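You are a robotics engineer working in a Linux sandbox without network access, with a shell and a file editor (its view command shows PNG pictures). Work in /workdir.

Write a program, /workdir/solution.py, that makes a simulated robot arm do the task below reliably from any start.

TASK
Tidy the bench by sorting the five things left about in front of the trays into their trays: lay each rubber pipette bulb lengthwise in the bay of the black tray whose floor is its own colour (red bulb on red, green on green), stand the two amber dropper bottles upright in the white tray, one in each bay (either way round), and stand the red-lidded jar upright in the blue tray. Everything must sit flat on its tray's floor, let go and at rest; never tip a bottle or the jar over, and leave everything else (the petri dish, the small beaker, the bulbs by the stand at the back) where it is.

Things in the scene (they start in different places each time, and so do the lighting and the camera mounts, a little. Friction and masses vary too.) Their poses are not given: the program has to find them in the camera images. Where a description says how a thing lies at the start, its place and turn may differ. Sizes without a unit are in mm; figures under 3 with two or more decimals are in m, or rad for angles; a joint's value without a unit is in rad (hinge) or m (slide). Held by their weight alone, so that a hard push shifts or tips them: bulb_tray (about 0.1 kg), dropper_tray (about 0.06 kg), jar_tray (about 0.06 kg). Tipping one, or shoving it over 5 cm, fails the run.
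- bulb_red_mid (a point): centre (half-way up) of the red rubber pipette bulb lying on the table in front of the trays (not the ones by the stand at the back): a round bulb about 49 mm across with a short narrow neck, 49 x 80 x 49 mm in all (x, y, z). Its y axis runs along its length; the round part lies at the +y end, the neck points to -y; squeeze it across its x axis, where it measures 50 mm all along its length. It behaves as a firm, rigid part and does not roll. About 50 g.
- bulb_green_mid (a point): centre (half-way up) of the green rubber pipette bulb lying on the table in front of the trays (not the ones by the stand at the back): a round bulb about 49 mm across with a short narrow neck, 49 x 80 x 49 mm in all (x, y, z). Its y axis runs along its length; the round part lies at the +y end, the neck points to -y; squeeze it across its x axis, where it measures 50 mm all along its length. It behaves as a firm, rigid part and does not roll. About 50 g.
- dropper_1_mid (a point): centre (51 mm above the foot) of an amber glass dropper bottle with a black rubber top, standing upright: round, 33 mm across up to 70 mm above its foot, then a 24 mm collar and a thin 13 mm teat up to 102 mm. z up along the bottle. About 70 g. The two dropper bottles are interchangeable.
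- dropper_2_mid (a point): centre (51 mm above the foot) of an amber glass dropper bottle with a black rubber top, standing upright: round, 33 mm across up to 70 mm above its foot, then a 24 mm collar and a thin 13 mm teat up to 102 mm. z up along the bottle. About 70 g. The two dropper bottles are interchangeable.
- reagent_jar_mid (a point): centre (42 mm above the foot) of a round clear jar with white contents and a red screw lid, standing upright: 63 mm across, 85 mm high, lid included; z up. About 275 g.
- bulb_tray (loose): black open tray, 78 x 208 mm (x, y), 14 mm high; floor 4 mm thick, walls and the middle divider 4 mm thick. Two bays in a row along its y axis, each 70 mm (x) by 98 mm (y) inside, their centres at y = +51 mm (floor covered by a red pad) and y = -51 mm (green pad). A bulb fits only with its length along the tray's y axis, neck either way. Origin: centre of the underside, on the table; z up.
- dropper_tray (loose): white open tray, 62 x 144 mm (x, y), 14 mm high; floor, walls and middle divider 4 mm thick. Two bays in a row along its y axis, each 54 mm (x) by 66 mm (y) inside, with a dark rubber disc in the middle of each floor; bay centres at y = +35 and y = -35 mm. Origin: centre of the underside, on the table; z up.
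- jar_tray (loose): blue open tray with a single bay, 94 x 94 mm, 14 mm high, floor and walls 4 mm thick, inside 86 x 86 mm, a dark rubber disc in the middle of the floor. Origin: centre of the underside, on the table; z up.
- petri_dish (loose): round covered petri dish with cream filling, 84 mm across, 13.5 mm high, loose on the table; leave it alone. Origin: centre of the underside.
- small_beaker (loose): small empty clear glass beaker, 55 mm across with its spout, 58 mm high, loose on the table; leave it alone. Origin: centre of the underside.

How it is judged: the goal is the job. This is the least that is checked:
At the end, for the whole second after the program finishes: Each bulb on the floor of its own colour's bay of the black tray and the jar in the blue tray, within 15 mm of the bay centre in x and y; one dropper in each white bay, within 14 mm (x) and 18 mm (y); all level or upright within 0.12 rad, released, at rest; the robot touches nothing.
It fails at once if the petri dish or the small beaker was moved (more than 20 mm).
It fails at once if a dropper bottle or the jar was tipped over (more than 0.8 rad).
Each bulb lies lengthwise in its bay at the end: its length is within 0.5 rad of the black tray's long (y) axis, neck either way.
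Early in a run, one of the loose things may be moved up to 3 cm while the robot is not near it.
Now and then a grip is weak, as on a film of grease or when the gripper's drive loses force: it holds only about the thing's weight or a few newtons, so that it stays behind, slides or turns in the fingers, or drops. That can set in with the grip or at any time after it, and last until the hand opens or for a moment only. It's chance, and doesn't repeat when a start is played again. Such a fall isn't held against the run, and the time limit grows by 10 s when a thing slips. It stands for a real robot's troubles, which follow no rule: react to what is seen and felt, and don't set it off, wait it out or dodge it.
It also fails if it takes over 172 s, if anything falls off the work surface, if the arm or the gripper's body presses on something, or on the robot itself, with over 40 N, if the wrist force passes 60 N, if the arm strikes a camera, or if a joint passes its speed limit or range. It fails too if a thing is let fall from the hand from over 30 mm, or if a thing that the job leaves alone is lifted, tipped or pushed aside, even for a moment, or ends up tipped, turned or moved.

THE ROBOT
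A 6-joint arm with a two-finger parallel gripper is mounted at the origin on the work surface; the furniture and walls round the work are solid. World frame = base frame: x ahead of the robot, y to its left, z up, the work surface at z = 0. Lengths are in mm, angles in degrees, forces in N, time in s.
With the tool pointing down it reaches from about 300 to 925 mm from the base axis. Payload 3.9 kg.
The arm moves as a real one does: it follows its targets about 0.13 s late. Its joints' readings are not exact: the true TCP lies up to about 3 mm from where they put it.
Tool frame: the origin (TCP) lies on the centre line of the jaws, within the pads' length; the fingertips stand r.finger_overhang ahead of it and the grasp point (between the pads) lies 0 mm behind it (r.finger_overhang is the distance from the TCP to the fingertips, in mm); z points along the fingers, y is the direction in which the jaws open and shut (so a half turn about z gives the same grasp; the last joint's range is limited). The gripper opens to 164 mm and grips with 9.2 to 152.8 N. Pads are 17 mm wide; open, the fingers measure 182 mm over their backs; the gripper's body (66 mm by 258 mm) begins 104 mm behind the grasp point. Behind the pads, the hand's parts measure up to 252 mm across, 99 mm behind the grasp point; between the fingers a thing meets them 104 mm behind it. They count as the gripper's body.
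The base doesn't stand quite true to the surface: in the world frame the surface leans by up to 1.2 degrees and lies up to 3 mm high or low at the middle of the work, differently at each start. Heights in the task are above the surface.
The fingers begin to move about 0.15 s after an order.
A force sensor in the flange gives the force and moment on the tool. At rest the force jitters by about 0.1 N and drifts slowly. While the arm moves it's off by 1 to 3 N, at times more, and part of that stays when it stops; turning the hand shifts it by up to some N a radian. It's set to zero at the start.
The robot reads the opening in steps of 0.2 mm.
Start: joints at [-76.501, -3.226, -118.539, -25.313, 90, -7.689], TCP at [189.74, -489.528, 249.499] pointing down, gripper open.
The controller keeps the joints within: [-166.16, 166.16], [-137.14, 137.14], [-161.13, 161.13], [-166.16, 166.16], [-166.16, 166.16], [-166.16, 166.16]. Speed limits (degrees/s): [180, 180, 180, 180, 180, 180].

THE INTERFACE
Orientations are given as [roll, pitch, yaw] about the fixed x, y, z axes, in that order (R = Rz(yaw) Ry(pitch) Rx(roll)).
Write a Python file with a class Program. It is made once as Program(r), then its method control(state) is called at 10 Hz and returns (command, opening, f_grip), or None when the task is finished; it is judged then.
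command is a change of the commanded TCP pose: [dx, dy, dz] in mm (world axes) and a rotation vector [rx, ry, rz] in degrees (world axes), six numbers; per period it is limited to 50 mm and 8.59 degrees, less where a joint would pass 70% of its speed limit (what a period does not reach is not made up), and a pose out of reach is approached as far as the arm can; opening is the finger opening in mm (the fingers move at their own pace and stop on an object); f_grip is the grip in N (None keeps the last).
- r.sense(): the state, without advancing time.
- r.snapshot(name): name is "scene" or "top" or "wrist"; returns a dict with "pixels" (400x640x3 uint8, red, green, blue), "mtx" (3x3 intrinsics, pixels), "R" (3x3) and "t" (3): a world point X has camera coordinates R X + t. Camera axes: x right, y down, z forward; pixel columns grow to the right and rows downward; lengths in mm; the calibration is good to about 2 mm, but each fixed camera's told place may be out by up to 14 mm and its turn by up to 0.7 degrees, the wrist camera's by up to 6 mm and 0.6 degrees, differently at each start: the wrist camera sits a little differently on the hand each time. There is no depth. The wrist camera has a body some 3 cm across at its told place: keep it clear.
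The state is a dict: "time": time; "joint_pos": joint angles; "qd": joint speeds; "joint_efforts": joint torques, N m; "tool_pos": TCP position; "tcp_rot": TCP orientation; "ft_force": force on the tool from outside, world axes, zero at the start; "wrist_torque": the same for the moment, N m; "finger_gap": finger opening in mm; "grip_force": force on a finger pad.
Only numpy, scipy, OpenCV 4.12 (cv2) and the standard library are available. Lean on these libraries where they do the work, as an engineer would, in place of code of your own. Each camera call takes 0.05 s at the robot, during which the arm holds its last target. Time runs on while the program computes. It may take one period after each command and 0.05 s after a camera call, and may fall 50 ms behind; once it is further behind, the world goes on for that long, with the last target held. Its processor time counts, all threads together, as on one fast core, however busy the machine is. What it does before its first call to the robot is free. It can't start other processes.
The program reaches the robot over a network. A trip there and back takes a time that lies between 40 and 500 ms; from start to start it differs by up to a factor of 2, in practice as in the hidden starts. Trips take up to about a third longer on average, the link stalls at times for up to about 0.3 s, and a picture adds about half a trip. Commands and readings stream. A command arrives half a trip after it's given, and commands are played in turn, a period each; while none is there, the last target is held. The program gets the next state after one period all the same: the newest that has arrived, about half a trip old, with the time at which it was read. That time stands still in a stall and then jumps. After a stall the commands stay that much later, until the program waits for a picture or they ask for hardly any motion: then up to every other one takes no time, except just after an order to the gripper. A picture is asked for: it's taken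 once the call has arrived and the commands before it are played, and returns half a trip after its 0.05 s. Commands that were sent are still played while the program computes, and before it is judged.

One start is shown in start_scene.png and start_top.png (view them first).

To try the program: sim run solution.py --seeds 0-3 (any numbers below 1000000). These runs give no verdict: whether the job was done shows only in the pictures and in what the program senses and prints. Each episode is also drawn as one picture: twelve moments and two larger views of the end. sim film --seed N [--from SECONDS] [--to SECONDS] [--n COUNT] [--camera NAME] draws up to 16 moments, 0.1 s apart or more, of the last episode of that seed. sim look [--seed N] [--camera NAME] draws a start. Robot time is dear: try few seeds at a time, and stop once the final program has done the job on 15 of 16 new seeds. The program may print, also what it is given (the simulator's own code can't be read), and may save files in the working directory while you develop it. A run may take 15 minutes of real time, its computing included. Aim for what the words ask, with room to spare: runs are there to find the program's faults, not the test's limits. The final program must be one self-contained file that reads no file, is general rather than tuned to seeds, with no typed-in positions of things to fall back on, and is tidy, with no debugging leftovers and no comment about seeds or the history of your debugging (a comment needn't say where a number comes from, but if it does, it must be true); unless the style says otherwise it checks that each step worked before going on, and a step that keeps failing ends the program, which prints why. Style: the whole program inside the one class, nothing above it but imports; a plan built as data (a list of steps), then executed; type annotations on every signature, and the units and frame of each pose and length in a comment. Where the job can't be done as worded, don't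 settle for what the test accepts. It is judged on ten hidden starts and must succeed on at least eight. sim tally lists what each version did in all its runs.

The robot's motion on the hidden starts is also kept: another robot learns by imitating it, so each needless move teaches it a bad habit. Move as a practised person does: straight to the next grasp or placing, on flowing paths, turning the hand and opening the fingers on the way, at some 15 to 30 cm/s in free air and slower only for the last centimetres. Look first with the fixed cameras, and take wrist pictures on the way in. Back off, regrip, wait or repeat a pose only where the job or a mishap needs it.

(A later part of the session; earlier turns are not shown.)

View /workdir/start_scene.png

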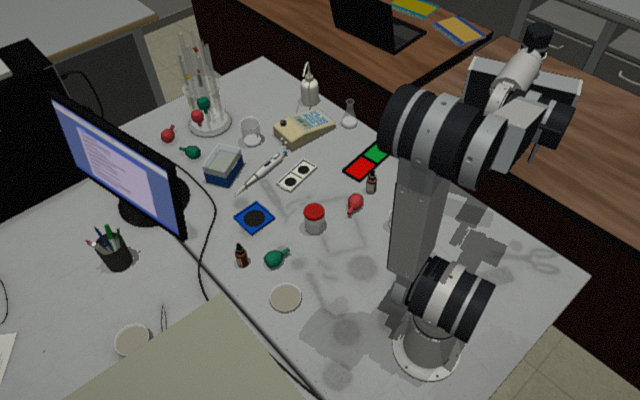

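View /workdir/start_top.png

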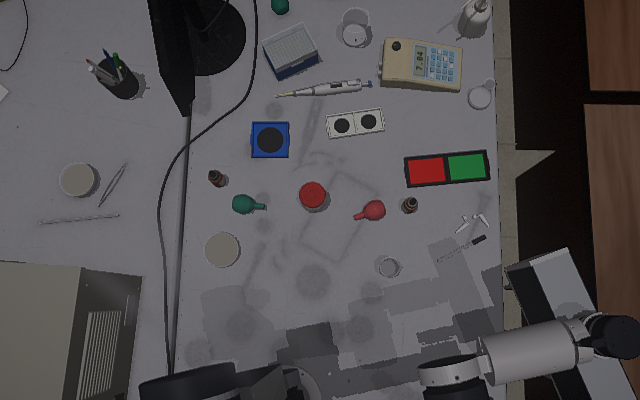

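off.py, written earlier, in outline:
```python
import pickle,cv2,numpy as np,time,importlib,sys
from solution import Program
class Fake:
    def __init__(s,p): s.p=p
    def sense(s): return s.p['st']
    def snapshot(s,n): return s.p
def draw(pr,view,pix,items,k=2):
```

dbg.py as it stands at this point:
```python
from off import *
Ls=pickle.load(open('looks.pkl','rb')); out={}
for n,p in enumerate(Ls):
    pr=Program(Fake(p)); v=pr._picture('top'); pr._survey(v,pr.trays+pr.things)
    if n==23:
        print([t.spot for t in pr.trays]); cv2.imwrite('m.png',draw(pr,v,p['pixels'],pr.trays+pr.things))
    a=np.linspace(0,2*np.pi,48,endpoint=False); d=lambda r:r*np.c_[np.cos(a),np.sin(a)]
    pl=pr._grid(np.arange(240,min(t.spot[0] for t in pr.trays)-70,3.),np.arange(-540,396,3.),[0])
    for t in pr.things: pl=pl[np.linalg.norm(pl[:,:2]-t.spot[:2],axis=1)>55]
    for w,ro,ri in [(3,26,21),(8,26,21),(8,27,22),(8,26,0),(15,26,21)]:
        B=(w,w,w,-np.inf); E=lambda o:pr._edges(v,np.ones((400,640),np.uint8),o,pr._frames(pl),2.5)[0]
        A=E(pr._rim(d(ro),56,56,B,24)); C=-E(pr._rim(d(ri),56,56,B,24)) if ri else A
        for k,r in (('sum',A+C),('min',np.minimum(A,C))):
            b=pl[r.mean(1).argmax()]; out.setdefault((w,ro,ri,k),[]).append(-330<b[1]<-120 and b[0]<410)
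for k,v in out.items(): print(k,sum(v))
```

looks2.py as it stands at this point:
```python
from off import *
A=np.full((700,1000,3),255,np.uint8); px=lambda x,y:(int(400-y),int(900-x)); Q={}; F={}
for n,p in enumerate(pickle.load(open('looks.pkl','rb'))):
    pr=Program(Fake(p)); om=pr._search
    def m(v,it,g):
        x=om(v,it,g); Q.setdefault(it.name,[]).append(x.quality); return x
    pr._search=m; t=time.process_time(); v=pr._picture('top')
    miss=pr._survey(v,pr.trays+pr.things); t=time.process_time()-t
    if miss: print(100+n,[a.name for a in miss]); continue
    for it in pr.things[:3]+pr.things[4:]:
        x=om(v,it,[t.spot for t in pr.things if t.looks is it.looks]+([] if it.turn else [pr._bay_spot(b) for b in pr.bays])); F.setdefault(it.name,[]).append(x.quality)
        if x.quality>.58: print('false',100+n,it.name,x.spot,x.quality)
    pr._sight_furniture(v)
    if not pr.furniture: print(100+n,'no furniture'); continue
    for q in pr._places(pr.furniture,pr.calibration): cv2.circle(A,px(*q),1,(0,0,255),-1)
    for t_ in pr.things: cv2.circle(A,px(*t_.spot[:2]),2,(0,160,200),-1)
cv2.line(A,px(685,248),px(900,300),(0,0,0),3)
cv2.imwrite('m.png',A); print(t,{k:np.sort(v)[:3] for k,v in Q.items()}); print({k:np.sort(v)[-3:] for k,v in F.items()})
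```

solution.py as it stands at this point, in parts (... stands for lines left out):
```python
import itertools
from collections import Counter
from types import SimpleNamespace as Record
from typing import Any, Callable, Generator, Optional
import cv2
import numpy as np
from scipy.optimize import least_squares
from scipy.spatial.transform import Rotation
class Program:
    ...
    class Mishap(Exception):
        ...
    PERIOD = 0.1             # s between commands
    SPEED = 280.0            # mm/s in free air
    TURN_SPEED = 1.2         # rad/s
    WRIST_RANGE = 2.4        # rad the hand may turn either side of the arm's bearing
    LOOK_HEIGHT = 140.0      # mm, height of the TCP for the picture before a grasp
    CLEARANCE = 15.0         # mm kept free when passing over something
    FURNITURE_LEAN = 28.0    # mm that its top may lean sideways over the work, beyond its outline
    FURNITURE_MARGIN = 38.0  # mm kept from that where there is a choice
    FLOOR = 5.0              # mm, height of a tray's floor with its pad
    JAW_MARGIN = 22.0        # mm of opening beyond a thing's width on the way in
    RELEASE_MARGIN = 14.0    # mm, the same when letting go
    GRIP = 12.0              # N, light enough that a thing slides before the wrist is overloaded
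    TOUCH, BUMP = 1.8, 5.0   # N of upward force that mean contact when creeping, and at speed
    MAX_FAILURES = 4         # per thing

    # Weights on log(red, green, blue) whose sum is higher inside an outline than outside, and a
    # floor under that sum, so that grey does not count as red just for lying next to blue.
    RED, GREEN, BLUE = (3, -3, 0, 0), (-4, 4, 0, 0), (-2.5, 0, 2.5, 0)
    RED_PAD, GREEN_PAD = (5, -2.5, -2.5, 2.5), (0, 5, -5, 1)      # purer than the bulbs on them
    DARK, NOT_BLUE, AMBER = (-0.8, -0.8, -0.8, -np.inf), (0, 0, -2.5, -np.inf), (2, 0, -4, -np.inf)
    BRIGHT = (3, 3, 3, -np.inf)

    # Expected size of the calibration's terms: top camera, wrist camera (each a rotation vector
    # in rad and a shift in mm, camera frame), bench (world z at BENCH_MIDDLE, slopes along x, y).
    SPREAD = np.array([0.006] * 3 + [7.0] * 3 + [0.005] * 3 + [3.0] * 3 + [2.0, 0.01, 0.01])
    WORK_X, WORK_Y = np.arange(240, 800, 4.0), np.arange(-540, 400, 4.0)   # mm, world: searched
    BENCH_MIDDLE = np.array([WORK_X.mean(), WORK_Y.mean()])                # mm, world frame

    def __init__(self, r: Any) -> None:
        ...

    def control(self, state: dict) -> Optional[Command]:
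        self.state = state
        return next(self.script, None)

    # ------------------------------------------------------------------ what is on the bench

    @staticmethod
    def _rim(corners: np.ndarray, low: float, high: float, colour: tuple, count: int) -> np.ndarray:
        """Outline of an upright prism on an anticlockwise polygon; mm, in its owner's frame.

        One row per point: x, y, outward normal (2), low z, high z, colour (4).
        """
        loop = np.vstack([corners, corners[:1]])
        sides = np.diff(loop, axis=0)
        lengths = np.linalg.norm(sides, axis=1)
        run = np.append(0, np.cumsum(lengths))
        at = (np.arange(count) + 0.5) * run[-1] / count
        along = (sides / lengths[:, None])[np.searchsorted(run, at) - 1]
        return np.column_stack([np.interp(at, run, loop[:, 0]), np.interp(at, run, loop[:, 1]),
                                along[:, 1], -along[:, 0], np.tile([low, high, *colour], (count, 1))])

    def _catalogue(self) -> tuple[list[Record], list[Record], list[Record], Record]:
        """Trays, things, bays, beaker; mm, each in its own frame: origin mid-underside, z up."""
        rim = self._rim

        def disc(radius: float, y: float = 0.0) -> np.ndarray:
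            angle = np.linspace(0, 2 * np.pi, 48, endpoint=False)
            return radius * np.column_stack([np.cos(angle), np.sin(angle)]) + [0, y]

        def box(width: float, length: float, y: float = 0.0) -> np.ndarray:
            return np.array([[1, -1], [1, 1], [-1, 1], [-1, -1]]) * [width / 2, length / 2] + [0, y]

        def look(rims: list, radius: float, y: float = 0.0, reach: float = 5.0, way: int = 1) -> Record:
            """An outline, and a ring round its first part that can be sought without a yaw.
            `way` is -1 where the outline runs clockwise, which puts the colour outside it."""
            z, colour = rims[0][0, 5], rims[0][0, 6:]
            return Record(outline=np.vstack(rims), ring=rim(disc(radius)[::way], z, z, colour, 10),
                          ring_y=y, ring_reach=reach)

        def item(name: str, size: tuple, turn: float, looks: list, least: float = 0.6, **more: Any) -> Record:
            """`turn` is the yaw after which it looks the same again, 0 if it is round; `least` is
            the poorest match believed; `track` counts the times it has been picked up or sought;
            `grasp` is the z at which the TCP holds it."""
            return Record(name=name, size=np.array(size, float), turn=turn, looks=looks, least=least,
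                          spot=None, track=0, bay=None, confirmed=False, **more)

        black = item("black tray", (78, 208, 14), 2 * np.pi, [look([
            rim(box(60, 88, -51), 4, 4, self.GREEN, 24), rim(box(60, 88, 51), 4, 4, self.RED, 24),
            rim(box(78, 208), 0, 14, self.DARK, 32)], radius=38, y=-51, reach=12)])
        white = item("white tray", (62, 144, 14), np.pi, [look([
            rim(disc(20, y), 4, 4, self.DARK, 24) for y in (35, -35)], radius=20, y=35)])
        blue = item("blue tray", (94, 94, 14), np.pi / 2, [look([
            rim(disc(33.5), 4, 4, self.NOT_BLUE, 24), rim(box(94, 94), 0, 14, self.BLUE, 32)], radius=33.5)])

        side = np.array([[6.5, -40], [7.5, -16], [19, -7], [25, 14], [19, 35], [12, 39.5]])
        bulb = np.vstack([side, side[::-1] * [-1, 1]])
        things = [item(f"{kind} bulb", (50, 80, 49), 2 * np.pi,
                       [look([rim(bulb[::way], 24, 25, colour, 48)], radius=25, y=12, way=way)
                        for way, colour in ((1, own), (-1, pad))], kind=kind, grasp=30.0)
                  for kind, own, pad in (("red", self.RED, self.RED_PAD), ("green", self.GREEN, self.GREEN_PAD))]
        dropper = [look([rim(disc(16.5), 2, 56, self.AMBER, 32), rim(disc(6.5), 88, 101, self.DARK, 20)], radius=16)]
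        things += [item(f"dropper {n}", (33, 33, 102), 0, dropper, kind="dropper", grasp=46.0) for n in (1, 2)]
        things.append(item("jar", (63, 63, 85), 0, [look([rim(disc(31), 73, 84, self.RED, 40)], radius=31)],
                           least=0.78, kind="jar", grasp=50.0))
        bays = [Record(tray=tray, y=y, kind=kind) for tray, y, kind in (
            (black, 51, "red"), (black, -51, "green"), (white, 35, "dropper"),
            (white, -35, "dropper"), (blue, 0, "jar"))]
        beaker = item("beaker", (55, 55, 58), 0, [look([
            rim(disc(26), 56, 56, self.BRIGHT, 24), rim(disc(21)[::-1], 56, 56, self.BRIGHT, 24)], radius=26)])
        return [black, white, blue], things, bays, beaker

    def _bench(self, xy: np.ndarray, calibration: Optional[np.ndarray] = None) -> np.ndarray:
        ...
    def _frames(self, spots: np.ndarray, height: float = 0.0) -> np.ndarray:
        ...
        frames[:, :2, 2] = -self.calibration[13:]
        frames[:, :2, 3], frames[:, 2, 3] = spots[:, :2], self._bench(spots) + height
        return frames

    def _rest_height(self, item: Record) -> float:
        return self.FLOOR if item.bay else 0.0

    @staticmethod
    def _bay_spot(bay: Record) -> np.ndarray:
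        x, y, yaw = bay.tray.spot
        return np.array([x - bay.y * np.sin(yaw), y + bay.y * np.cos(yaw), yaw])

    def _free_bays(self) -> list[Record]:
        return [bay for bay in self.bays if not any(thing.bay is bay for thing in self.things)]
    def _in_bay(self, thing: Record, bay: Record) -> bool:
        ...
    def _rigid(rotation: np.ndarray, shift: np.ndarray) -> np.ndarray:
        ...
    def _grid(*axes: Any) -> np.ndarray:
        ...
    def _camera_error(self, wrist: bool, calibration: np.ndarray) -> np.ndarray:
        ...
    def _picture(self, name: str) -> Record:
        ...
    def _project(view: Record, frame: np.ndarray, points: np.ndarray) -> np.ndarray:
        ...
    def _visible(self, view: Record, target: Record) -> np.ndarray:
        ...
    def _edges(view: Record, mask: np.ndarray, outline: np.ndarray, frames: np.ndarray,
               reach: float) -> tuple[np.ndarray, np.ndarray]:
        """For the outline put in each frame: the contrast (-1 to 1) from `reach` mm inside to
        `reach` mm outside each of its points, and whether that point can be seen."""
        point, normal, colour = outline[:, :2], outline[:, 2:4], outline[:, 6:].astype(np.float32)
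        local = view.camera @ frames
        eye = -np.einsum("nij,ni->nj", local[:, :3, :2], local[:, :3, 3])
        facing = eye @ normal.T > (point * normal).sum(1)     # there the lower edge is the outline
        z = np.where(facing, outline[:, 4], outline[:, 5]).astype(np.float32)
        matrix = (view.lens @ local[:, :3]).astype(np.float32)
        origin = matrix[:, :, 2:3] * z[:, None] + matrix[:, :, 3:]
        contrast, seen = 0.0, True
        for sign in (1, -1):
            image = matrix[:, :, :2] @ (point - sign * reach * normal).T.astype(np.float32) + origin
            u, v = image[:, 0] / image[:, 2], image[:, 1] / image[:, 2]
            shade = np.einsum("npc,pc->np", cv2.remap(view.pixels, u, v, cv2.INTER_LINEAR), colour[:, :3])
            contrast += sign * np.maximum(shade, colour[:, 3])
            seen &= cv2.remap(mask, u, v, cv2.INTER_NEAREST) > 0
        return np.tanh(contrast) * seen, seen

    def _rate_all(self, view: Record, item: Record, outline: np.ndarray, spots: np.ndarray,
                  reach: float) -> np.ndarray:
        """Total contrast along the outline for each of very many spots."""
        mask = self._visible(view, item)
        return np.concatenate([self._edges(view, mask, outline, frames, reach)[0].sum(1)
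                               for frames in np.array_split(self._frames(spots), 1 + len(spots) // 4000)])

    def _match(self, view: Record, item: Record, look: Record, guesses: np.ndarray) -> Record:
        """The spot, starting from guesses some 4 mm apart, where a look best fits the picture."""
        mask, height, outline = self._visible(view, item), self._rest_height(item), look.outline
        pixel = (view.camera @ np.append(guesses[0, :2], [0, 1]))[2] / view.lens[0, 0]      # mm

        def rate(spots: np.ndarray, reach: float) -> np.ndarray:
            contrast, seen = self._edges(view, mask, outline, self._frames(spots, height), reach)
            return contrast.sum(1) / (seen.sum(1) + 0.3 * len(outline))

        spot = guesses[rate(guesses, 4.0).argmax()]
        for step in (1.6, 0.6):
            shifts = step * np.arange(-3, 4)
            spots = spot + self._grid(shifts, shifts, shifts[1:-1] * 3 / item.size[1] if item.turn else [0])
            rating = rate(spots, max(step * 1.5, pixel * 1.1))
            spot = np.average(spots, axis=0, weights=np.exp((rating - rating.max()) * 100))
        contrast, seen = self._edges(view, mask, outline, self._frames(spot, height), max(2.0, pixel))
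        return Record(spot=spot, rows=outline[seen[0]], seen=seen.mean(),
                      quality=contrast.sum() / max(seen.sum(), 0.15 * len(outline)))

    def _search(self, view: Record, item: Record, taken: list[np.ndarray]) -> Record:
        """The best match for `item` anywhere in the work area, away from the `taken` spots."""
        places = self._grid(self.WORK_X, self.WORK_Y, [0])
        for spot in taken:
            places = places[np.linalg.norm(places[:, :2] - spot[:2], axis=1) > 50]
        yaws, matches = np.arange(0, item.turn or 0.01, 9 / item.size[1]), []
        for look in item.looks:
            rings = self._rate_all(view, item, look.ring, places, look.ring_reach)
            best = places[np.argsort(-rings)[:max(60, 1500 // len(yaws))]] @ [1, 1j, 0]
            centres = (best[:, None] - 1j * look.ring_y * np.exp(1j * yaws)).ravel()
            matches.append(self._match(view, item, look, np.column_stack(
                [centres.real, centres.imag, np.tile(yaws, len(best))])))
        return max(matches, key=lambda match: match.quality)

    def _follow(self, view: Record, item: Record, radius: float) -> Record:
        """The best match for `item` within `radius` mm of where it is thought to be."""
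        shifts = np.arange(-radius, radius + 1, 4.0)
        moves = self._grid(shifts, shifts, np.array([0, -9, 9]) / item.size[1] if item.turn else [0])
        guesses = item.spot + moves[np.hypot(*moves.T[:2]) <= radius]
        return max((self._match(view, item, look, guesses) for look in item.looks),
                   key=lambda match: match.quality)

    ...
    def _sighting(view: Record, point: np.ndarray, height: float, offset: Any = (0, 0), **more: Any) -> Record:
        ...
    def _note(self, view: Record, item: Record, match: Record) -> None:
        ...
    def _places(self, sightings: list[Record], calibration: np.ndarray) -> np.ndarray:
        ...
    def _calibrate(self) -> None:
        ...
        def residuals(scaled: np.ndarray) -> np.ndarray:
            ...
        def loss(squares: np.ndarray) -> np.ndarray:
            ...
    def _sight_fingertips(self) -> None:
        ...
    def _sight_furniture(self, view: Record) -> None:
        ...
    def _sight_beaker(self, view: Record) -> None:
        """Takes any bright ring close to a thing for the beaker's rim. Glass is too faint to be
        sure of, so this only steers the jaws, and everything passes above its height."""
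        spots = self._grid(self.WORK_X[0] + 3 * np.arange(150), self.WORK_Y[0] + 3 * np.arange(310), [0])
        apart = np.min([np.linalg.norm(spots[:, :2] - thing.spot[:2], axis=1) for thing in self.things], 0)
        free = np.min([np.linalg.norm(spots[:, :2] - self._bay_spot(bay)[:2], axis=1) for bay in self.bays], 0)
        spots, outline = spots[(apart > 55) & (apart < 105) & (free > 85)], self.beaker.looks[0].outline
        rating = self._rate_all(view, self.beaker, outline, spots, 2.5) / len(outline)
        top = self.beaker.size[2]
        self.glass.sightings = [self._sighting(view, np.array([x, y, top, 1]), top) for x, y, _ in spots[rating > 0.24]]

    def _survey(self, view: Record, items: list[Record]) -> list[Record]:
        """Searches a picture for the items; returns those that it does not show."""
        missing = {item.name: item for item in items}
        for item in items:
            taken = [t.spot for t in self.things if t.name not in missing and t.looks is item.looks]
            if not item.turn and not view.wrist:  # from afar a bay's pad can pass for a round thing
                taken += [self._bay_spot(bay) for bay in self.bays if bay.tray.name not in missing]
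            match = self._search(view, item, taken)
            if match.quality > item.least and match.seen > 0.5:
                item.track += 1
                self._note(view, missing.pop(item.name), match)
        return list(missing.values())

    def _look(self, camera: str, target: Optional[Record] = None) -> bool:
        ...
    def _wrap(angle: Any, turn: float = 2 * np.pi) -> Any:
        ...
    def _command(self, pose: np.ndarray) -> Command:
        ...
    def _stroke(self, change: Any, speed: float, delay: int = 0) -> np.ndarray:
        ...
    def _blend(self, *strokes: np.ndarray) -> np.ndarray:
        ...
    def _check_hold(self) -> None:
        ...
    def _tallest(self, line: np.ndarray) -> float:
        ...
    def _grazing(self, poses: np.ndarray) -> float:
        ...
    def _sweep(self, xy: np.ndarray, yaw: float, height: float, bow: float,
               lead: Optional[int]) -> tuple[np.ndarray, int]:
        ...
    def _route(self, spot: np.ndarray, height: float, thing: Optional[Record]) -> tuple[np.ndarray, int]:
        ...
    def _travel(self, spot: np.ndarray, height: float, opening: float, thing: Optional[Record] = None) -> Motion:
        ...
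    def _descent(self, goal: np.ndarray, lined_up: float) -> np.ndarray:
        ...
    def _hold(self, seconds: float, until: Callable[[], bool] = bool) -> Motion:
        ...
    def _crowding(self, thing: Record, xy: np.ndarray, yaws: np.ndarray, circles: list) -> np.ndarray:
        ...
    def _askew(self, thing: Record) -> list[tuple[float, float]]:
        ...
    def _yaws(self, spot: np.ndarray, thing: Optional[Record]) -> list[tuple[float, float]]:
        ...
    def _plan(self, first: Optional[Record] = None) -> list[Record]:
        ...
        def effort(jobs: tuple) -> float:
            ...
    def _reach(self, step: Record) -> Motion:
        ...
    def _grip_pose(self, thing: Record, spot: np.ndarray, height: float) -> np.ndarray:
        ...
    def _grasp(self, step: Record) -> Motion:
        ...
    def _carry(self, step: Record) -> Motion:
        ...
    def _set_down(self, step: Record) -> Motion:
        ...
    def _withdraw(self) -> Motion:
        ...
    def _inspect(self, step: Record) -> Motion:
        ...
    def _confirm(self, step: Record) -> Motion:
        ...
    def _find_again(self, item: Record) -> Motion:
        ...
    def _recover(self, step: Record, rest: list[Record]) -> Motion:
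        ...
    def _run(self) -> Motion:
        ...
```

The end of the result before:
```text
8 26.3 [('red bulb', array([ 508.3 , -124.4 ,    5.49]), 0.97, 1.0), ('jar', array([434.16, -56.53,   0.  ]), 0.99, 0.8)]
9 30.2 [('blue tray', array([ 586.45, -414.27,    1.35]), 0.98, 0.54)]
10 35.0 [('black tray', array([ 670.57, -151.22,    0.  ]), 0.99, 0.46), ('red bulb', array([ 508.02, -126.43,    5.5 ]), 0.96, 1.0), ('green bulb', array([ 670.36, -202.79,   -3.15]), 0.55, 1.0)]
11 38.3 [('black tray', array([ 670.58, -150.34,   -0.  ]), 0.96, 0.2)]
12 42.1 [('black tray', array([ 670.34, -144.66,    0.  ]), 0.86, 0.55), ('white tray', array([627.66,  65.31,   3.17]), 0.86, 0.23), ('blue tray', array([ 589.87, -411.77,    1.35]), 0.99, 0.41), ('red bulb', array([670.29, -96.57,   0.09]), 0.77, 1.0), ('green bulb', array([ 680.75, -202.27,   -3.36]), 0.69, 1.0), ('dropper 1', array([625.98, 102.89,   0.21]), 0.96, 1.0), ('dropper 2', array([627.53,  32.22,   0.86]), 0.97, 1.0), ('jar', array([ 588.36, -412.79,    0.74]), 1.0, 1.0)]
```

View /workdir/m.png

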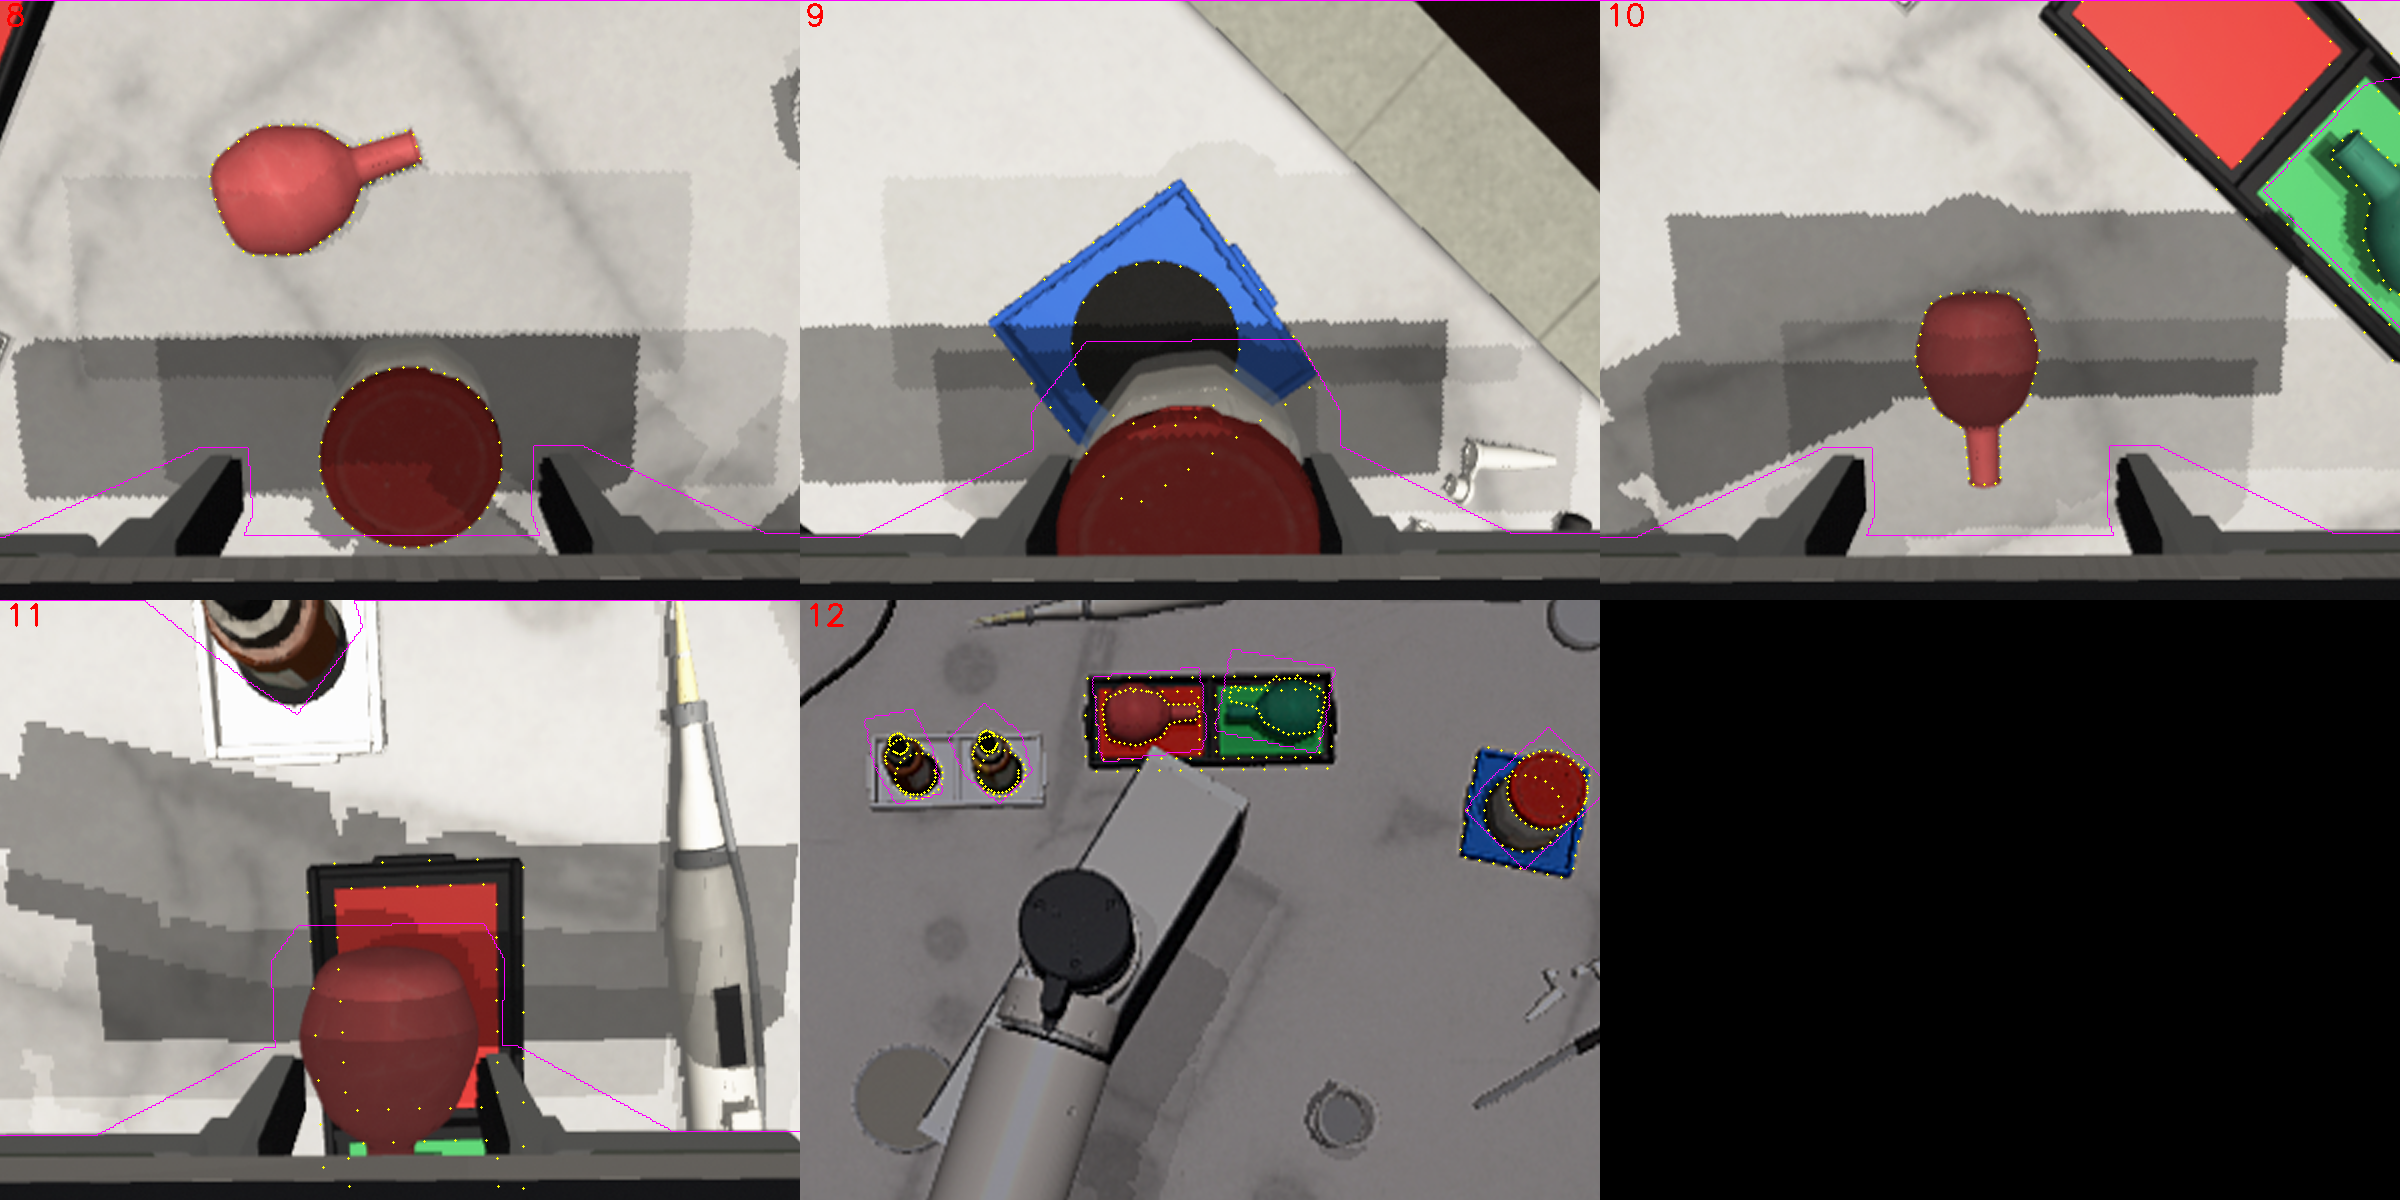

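```bash
cd /workdir; python3 - <<'E'
s=open('solution.py').read()
def rep(a,b):
    global s
    assert a in s,a
    s=s.replace(a,b)
def cut(a,b,new):
    global s
    i=s.index(a); j=s.index(b,i); s=s[:i]+new+s[j:]
cut("    # Weights on log","    # Expected size",'''    # Colours: weights on log(red, green, blue) whose sum is higher inside an outline than outside;
    # a floor under that sum, so that grey is not red just for lying next to blue; and 1 if a lower
    # sum counts as well, as for the red bulb, which is redder than the bench but less than its pad.
    RED, GREEN, BLUE = (3, -3, 0, 0, 0), (-4, 4, 0, 0, 0), (-2.5, 0, 2.5, 0, 0)
    RED_RUBBER, GREEN_RUBBER = (5, -2.5, -2.5, 1.5, 1), (-6, 2, 4, 0.5, 0)
    DARK, BRIGHT = (-0.8, -0.8, -0.8, -np.inf, 0), (3, 3, 3, -np.inf, 0)
    NOT_BLUE, AMBER = (0, 0, -2.5, -np.inf, 0), (2, 0, -4, -np.inf, 0)

''')
rep("colour (4)","colour (5)")
rep("        return np.tanh(contrast) * seen, seen","        return np.tanh(np.where(colour[:, 4], abs(contrast), contrast)) * seen, seen")
cut("        def look(","        bays = [Record",'''        def look(rims: list, radius: float, y: float = 0.0, reach: float = 5.0) -> Record:
            """An outline, and a ring round its first part that can be sought without a yaw."""
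            z, colour = rims[0][0, 5], rims[0][0, 6:]
            return Record(outline=np.vstack(rims), ring=rim(disc(radius), z, z, colour, 10),
                          ring_y=y, ring_reach=reach)

        def item(name: str, size: tuple, turn: float, look: Record, least: float = 0.6, **more: Any) -> Record:
            """`turn` is the yaw after which it looks the same again, 0 if it is round; `least` is
            the poorest match believed; `track` counts the times it has been picked up or sought;
            `grasp` is the z at which the TCP holds it."""
            return Record(name=name, size=np.array(size, float), turn=turn, look=look, least=least,
                          spot=None, track=0, bay=None, confirmed=False, **more)

        black = item("black tray", (78, 208, 14), 2 * np.pi, look([
            rim(box(60, 88, -51), 4, 4, self.GREEN, 24), rim(box(60, 88, 51), 4, 4, self.RED, 24),
            rim(box(78, 208), 0, 14, self.DARK, 32)], radius=38, y=-51, reach=12))
        white = item("white tray", (62, 144, 14), np.pi, look([
            rim(disc(20, y), 4, 4, self.DARK, 24) for y in (35, -35)], radius=20, y=35))
        blue = item("blue tray", (94, 94, 14), np.pi / 2, look([
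            rim(disc(33.5), 4, 4, self.NOT_BLUE, 24), rim(box(94, 94), 0, 14, self.BLUE, 32)], radius=33.5))

        side = np.array([[6.5, -40], [7.5, -16], [19, -7], [25, 14], [19, 35], [12, 39.5]])
        bulb = np.vstack([side, side[::-1] * [-1, 1]])
        things = [item(f"{kind} bulb", (50, 80, 49), 2 * np.pi, look([rim(bulb, 24, 25, colour, 48)], radius=25, y=12),
                       least=0.68, kind=kind, grasp=30.0)
                  for kind, colour in (("red", self.RED_RUBBER), ("green", self.GREEN_RUBBER))]
        dropper = look([rim(disc(16.5), 2, 56, self.AMBER, 32), rim(disc(6.5), 88, 101, self.DARK, 20)], radius=16)
        things += [item(f"dropper {n}", (33, 33, 102), 0, dropper, kind="dropper", grasp=46.0) for n in (1, 2)]
        things.append(item("jar", (63, 63, 85), 0, look([rim(disc(31), 73, 84, self.RED, 40)], radius=31),
                           least=0.78, kind="jar", grasp=50.0))
''')
rep('''[look([
            rim(disc(26), 56, 56, self.BRIGHT, 24), rim(disc(21)[::-1], 56, 56, self.BRIGHT, 24)], radius=26)])''','''look([
            rim(disc(26), 56, 56, self.BRIGHT, 24), rim(disc(21)[::-1], 56, 56, self.BRIGHT, 24)], radius=26))''')
rep("looks[0].outline","look.outline"); rep("t.looks is item.looks","t.look is item.look")
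rep("item: Record, look: Record, guesses","item: Record, guesses"); rep("self._rest_height(item), look.outline","self._rest_height(item), item.look.outline"); rep("where a look best fits","where the outline best fits")
cut("        yaws, matches =","    def _follow(",'''        look, yaws = item.look, np.arange(0, item.turn or 0.01, 9 / item.size[1])
        rings = self._rate_all(view, item, look.ring, places, look.ring_reach)
        best = places[np.argsort(-rings)[:max(100, 1500 // len(yaws))]] @ [1, 1j, 0]
        centres = (best[:, None] - 1j * look.ring_y * np.exp(1j * yaws)).ravel()
        return self._match(view, item, np.column_stack([centres.real, centres.imag, np.tile(yaws, len(best))]))

''')
cut("        guesses = item.spot + moves","    @staticmethod\n    def _sighting","        return self._match(view, item, item.spot + moves[np.hypot(*moves.T[:2]) <= radius])\n\n")
open('solution.py','w').write(s)
E
sed -i 's/looks\[0\]/look/' off.py; sed -i 's/t.looks is it.looks/t.look is it.look/; s/if not pr.furniture:/pr._calibrate()\n    if not pr.furniture.sightings:/; s/pr._places(pr.furniture,pr.calibration)/pr.furniture.places/' looks2.py; python3 looks2.py | tail -8
cat > replay.py <<'E'
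from off import *
import glob
Q={}
for f in sorted(glob.glob('d/r*.pkl')):
    P,L=pickle.load(open(f,'rb'))
    for i,p in enumerate(P):
        if 'm' not in p or i<2: continue
        pr=Program(Fake(p)); pr.calibration=p['cal']; pr.mount=p['mount']
        for it in pr.trays+pr.things:
            it.spot,b=p['items'][it.name]
            if it.name==p['held']: pr.held=it; it.sag=0
        for it,b in zip(pr.things[:2],pr.bays):
            if p['items'][it.name][1]: it.bay=b
        v=pr._picture(p['name'])
        for it in pr.things[:2]:
            if it.name in [m[0] for m in p['m']]:
                m=pr._follow(v,it,40)
                if m.seen>.6:
                    Q.setdefault((it.name,p['name'],bool(it.bay)),[]).append((m.quality,np.linalg.norm((m.spot-(pr._bay_spot(it.bay) if it.bay else it.spot))[:2])))
for k,v in sorted(Q.items()): v=np.array(v); print(k); print(v[np.argsort(v[:,0])][:16].T)
E
python3 replay.py
```

```text
false 156 red bulb [ 606.92 -307.43    0.87] 0.6122908194859823
false 156 green bulb [724.25  -7.45   2.82] 0.599299152692159
false 157 red bulb [ 453.5  -293.88    0.13] 0.6077465613683065
false 157 green bulb [722.84  31.24   0.41] 0.6121296087900797
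158 ['red bulb']
false 159 red bulb [ 498.76 -158.46    3.26] 0.6349347432454427
1.007631841999995 {'black tray': array([0.91, 0.94, 0.94]), 'white tray': array([0.94, 0.96, 0.96]), 'blue tray': array([0.89, 0.94, 0.94]), 'red bulb': array([0.62, 0.62, 0.65]), 'green bulb': array([0.41, 0.53, 0.61]), 'dropper 1': array([0.75, 0.8 , 0.8 ]), 'dropper 2': array([0.69, 0.71, 0.76]), 'jar': array([0.95, 0.96, 0.97])}
{'red bulb': array([0.65, 0.66, 0.67]), 'green bulb': array([0.61, 0.61, 0.62]), 'dropper 1': array([0.53, 0.55, 0.55]), 'jar': array([0.41, 0.42, 0.42])}
('green bulb', 'top', True)
[[0.46 0.69 0.69 0.73 0.78 0.81 0.89 0.9  0.92 0.92 0.92]
 [7.16 6.33 8.7  9.48 6.15 3.11 0.89 3.17 4.29 2.36 1.76]]
('green bulb', 'wrist', False)
[[ 0.55  0.55  0.65  0.78  0.85  0.86  0.93  0.96  0.96  0.96  0.97  0.97  0.98  0.98  0.98  0.98]
 [ 0.46  1.21  1.48 23.2   0.2   4.3   0.19  2.67  0.23  0.07 10.78  0.11  1.72  0.04  0.52  1.22]]
('green bulb', 'wrist', True)
[[ 0.39  0.43  0.54  0.69  0.73  0.74  0.76  0.76  0.78  0.78  0.8   0.87  0.91]
 [ 4.7  10.29  2.21  3.78  3.08  2.84  2.91  1.78  5.34  5.79  3.32  1.89  3.68]]
('red bulb', 'top', True)
[[0.91 0.95 0.97 0.98 0.98 0.98 0.98 0.98 0.99 0.99 0.99]
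 [4.15 3.12 2.05 3.26 3.46 2.89 2.95 3.23 1.06 3.11 3.32]]
('red bulb', 'wrist', False)
[[ 0.76  0.76  0.8   0.81  0.88  0.89  0.9   0.92  0.92  0.94  0.94  0.95  0.96  0.96  0.96  0.97]
 [ 0.82  0.45  3.55  0.26  0.13  1.07 21.77  2.49  0.43  0.02  0.13  0.01  7.09  0.1   1.89  1.66]]
('red bulb', 'wrist', True)
[[0.64 0.75 0.76 0.78 0.8  0.81 0.82 0.84 0.84 0.84 0.85 0.88 0.92 0.93 0.95 0.95]
 [2.74 0.96 2.09 2.37 2.79 1.02 2.11 2.06 1.   1.78 4.41 1.71 0.63 2.59 1.38 2.05]]
```

```bash
cd /workdir; cat > dbg.py <<'E'
from off import *
import glob
Ls=pickle.load(open('looks.pkl','rb'))
V={0:[(3,-3,0,0,0),(5,-2.5,-2.5,1.5,1),(4,-2,-2,.6,1),(3,-1.5,-1.5,.4,1),(3,-3,0,.5,1)],1:[(-4,4,0,0,0),(-6,2,4,.5,0),(-6,3,3,0,0),(-5,3,2,0,0),(-5,5,0,0,1),(-6,4,2,0,1),(-8,4,4,0,0)]}
def setc(it,c): it.look.outline[:,6:]=c; it.look.ring[:,6:]=c
R={}
for p in Ls[::2]+[Ls[25],Ls[51]]:
    pr=Program(Fake(p)); v=pr._picture('top')
    for k in V:
        it=pr.things[k]; setc(it,V[k][0]); it.spot=pr._search(v,it,[]).spot
        for c in V[k]:
            setc(it,c); m=pr._search(v,it,[]); R.setdefault(c,[]).append((pr._follow(v,it,4).quality,pr._search(v,it,[it.spot]).quality,np.linalg.norm((m.spot-it.spot)[:2])))
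Q={}
for f in sorted(glob.glob('d/r*.pkl')):
    P,L=pickle.load(open(f,'rb'))
    for i,p in enumerate(P):
        if 'm' not in p or i<2: continue
        pr=Program(Fake(p)); pr.calibration=p['cal']; pr.mount=p['mount']
        for it in pr.trays+pr.things:
            it.spot,b=p['items'][it.name]
            if it.name==p['held']: pr.held=it; it.sag=0
        v=pr._picture(p['name'])
        for k in V:
            it=pr.things[k]
            if p['items'][it.name][1]: it.bay=pr.bays[k]
            if it.name in [m[0] for m in p['m']]:
              for c in V[k]:
                setc(it,c); m=pr._follow(v,it,40)
                if m.seen>.6: Q.setdefault((c,bool(it.bay)),[]).append((m.quality,np.linalg.norm((m.spot-(pr._bay_spot(it.bay) if it.bay else it.spot))[:2])))
for c,r in R.items():
    r=np.array(r); a=np.array(Q[c,True]); b=np.array(Q[c,False]); print(c,'top true',np.sort(r[:,0])[:3],'false',np.sort(r[:,1])[-2:],'wrong',(r[:,2]>5).sum(),'| wrist',np.sort(b[:,0])[:5],'| bay',np.percentile(a[:,0],[0,10,25,50]),np.sort(a[:,1])[-4:])
E
python3 dbg.py
```

```text
(3, -3, 0, 0, 0) top true [0.82 0.85 0.86] false [0.57 0.57] wrong 0 | wrist [0.74 0.78 0.84 0.86 0.88] | bay [0.25 0.32 0.36 0.43] [18.46 18.48 18.95 23.85]
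(5, -2.5, -2.5, 1.5, 1) top true [0.62 0.63 0.65] false [0.64 0.65] wrong 0 | wrist [0.76 0.76 0.8  0.81 0.88] | bay [0.64 0.78 0.83 0.92] [3.32 3.46 4.15 4.41]
(4, -2, -2, 0.6, 1) top true [0.83 0.83 0.84] false [0.63 0.63] wrong 0 | wrist [0.76 0.84 0.86 0.89 0.89] | bay [0.56 0.71 0.78 0.88] [3.34 3.42 4.04 4.54]
(3, -1.5, -1.5, 0.4, 1) top true [0.74 0.74 0.75] false [0.6 0.6] wrong 0 | wrist [0.73 0.76 0.81 0.82 0.85] | bay [0.47 0.61 0.69 0.79] [3.39 3.4  3.99 4.55]
(3, -3, 0, 0.5, 1) top true [0.68 0.71 0.72] false [0.58 0.6 ] wrong 0 | wrist [0.72 0.73 0.76 0.81 0.84] | bay [0.43 0.6  0.66 0.77] [3.38 3.72 4.01 4.55]
(-4, 4, 0, 0, 0) top true [0.72 0.72 0.8 ] false [0.54 0.55] wrong 0 | wrist [0.8  0.81 0.85 0.87 0.9 ] | bay [0.23 0.33 0.35 0.49] [15.   15.55 21.67 25.84]
(-6, 2, 4, 0.5, 0) top true [0.4  0.47 0.61] false [0.61 0.62] wrong 1 | wrist [0.55 0.55 0.65 0.78 0.85] | bay [0.39 0.48 0.69 0.77] [ 7.16  8.7   9.48 10.29]
(-6, 3, 3, 0, 0) top true [0.74 0.75 0.85] false [0.62 0.62] wrong 0 | wrist [0.84 0.86 0.88 0.89 0.93] | bay [0.42 0.5  0.62 0.7 ] [ 9.83  9.93 10.09 10.63]
(-5, 3, 2, 0, 0) top true [0.7  0.71 0.81] false [0.6 0.6] wrong 0 | wrist [0.8  0.81 0.85 0.87 0.9 ] | bay [0.36 0.39 0.51 0.61] [10.8  12.77 13.2  21.48]
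(-5, 5, 0, 0, 1) top true [0.8  0.8  0.87] false [0.62 0.62] wrong 0 | wrist [0.88 0.88 0.9  0.91 0.94] | bay [0.38 0.43 0.49 0.63] [11.62 13.16 13.54 14.87]
(-6, 4, 2, 0, 1) top true [0.79 0.79 0.87] false [0.64 0.65] wrong 0 | wrist [0.87 0.88 0.9  0.92 0.95] | bay [0.39 0.47 0.52 0.66] [ 9.67 10.15 12.55 13.45]
(-8, 4, 4, 0, 0) top true [0.83 0.85 0.92] false [0.64 0.64] wrong 0 | wrist [0.88 0.92 0.93 0.95 0.97] | bay [0.48 0.55 0.67 0.77] [ 9.96 10.06 10.15 10.73]
```

```bash
cd /workdir; sed -i 's/^V=.*/V={0:[(4,-2,-2,.6,1),(5,-2.5,-2.5,.8,1)],1:[(-8,4,4,0,0),(-8,2,6,0,0),(-9,2,7,-.5,0),(-9,2,7,-.5,1),(-10,3,7,0,1),(0,6,-6,1,1),(0,6,-6,-np.inf,1),(-6,0,6,-np.inf,0),(-6,0,6,-np.inf,1)]}/' dbg.py; python3 dbg.py
```

```text
(4, -2, -2, 0.6, 1) top true [0.83 0.83 0.84] false [0.63 0.63] wrong 0 | wrist [0.76 0.84 0.86 0.89 0.89] | bay [0.56 0.71 0.78 0.88] [3.34 3.42 4.04 4.54]
(5, -2.5, -2.5, 0.8, 1) top true [0.88 0.89 0.9 ] false [0.67 0.67] wrong 0 | wrist [0.77 0.88 0.88 0.92 0.94] | bay [0.64 0.77 0.83 0.92] [3.35 3.47 4.05 4.48]
(-8, 4, 4, 0, 0) top true [0.83 0.85 0.92] false [0.64 0.64] wrong 0 | wrist [0.88 0.92 0.93 0.95 0.97] | bay [0.48 0.55 0.67 0.77] [ 9.96 10.06 10.15 10.73]
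(-8, 2, 6, 0, 0) top true [0.75 0.78 0.88] false [0.65 0.68] wrong 0 | wrist [0.86 0.88 0.89 0.92 0.95] | bay [0.54 0.61 0.85 0.9 ] [ 5.8   5.86  5.88 10.1 ]
(-9, 2, 7, -0.5, 0) top true [0.91 0.92 0.95] false [0.67 0.7 ] wrong 0 | wrist [0.88 0.95 0.95 0.97 0.98] | bay [0.59 0.69 0.87 0.93] [5.53 5.61 5.77 5.78]
(-9, 2, 7, -0.5, 1) top true [0.91 0.92 0.95] false [0.74 0.77] wrong 0 | wrist [0.91 0.95 0.95 0.97 0.98] | bay [0.61 0.75 0.89 0.91] [5.97 6.53 9.39 9.42]
(-10, 3, 7, 0, 1) top true [0.84 0.87 0.93] false [0.7  0.73] wrong 0 | wrist [0.91 0.92 0.95 0.97 0.98] | bay [0.6  0.73 0.88 0.91] [ 6.71  9.25  9.44 11.99]
(0, 6, -6, 1, 1) top true [0. 0. 0.] false [0.49 0.54] wrong 32 | wrist [0.03 0.05 0.06 0.06 0.12] | bay [0.62 0.68 0.7  0.79] [4.41 4.69 4.86 4.87]
(0, 6, -6, -inf, 1) top true [0.51 0.51 0.52] false [0.62 0.63] wrong 5 | wrist [0.52 0.54 0.56 0.6  0.62] | bay [0.72 0.74 0.79 0.87] [5.06 5.36 5.43 6.32]
(-6, 0, 6, -inf, 0) top true [0.79 0.81 0.83] false [0.64 0.66] wrong 0 | wrist [0.82 0.82 0.86 0.87 0.93] | bay [0.61 0.72 0.85 0.91] [4.63 5.42 5.56 5.89]
(-6, 0, 6, -inf, 1) top true [0.79 0.81 0.83] false [1. 1.] wrong 30 | wrist [0.82 0.82 0.86 0.89 0.93] | bay [0.64 0.7  0.86 0.89] [5.56 5.89 6.22 9.13]
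```

```bash
cd /workdir; sed -i 's/RED_RUBBER, GREEN_RUBBER = .*/RED_RUBBER, GREEN_RUBBER = (5, -2.5, -2.5, 0.8, 1), (-9, 2, 7, -0.5, 0)/; s/least=0.68, kind=kind/least=0.73, kind=kind/' solution.py; sed -i 's/DEEP = True/DEEP = False/' wrap.txt
cat > inj.txt <<'E'

_Mid = Program
class Program(_Mid):
    def control(s, st):
        c = super().control(st)
        if c is None: return c
        if not hasattr(s, 'todo'): s.todo = dict(FAULTS); s.n = 0
        s.n = s.n + 1 if s.held else 0
        if s.held and s.held.kind in s.todo:
            a, b = s.todo[s.held.kind]
            if s.n == b: del s.todo[s.held.kind]; print('inject', s.held.name, st['time'])
            if a <= s.n <= b: return c[0], s.held.gap + 3, c[2]
        return c
E
inj(){ (cat solution.py wrap.txt; echo "FAULTS=$2"; cat inj.txt) > inj.py; sim run inj.py --seeds $1; }
inj 12 "dict(red=(9,11),green=(10,12),jar=(9,11))"; inj 13 "dict(dropper=(10,12))"
```

```text
seed 12: ran (10.4 s, 0.47 s of it while the program computed)
  peaks (forces smoothed over 0.04 s; joint_speed as a share of its limit): {'wrist_N': 5.09, 'joint_speed': 0.23}
  printed:
    tag 92803
    inject jar 5.2583
    At 6.2 s the jar slipped in the fingers.
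    Stopped: the jar cannot be found, or has fallen over.
    touch [] pics 8 tips 2 furn 88 5 bench [ 0.4  0.2 -0.1]
seed 12 drawn, picture: /workdir/pics/film_21_12.png
1 run
seed 13: ran (18.82 s, 0.47 s of it while the program computed)
  peaks (forces smoothed over 0.04 s; joint_speed as a share of its limit): {'wrist_N': 25.23, 'joint_speed': 0.31}
  printed:
    tag 79930
    inject dropper 2 13.5083
    At 14.4 s the dropper 2 slipped in the fingers.
    Stopped: the dropper 2 cannot be found, or has fallen over.
    touch [-2.0] pics 10 tips 2 furn 84 4 bench [ 0.1 -0.   0.1]
    red bulb [1.5 1. ] 0.9
seed 13 drawn, picture: /workdir/pics/film_22_13.png
1 run
```

View /workdir/pics/film_21_12.png

View /workdir/pics/film_22_13.png

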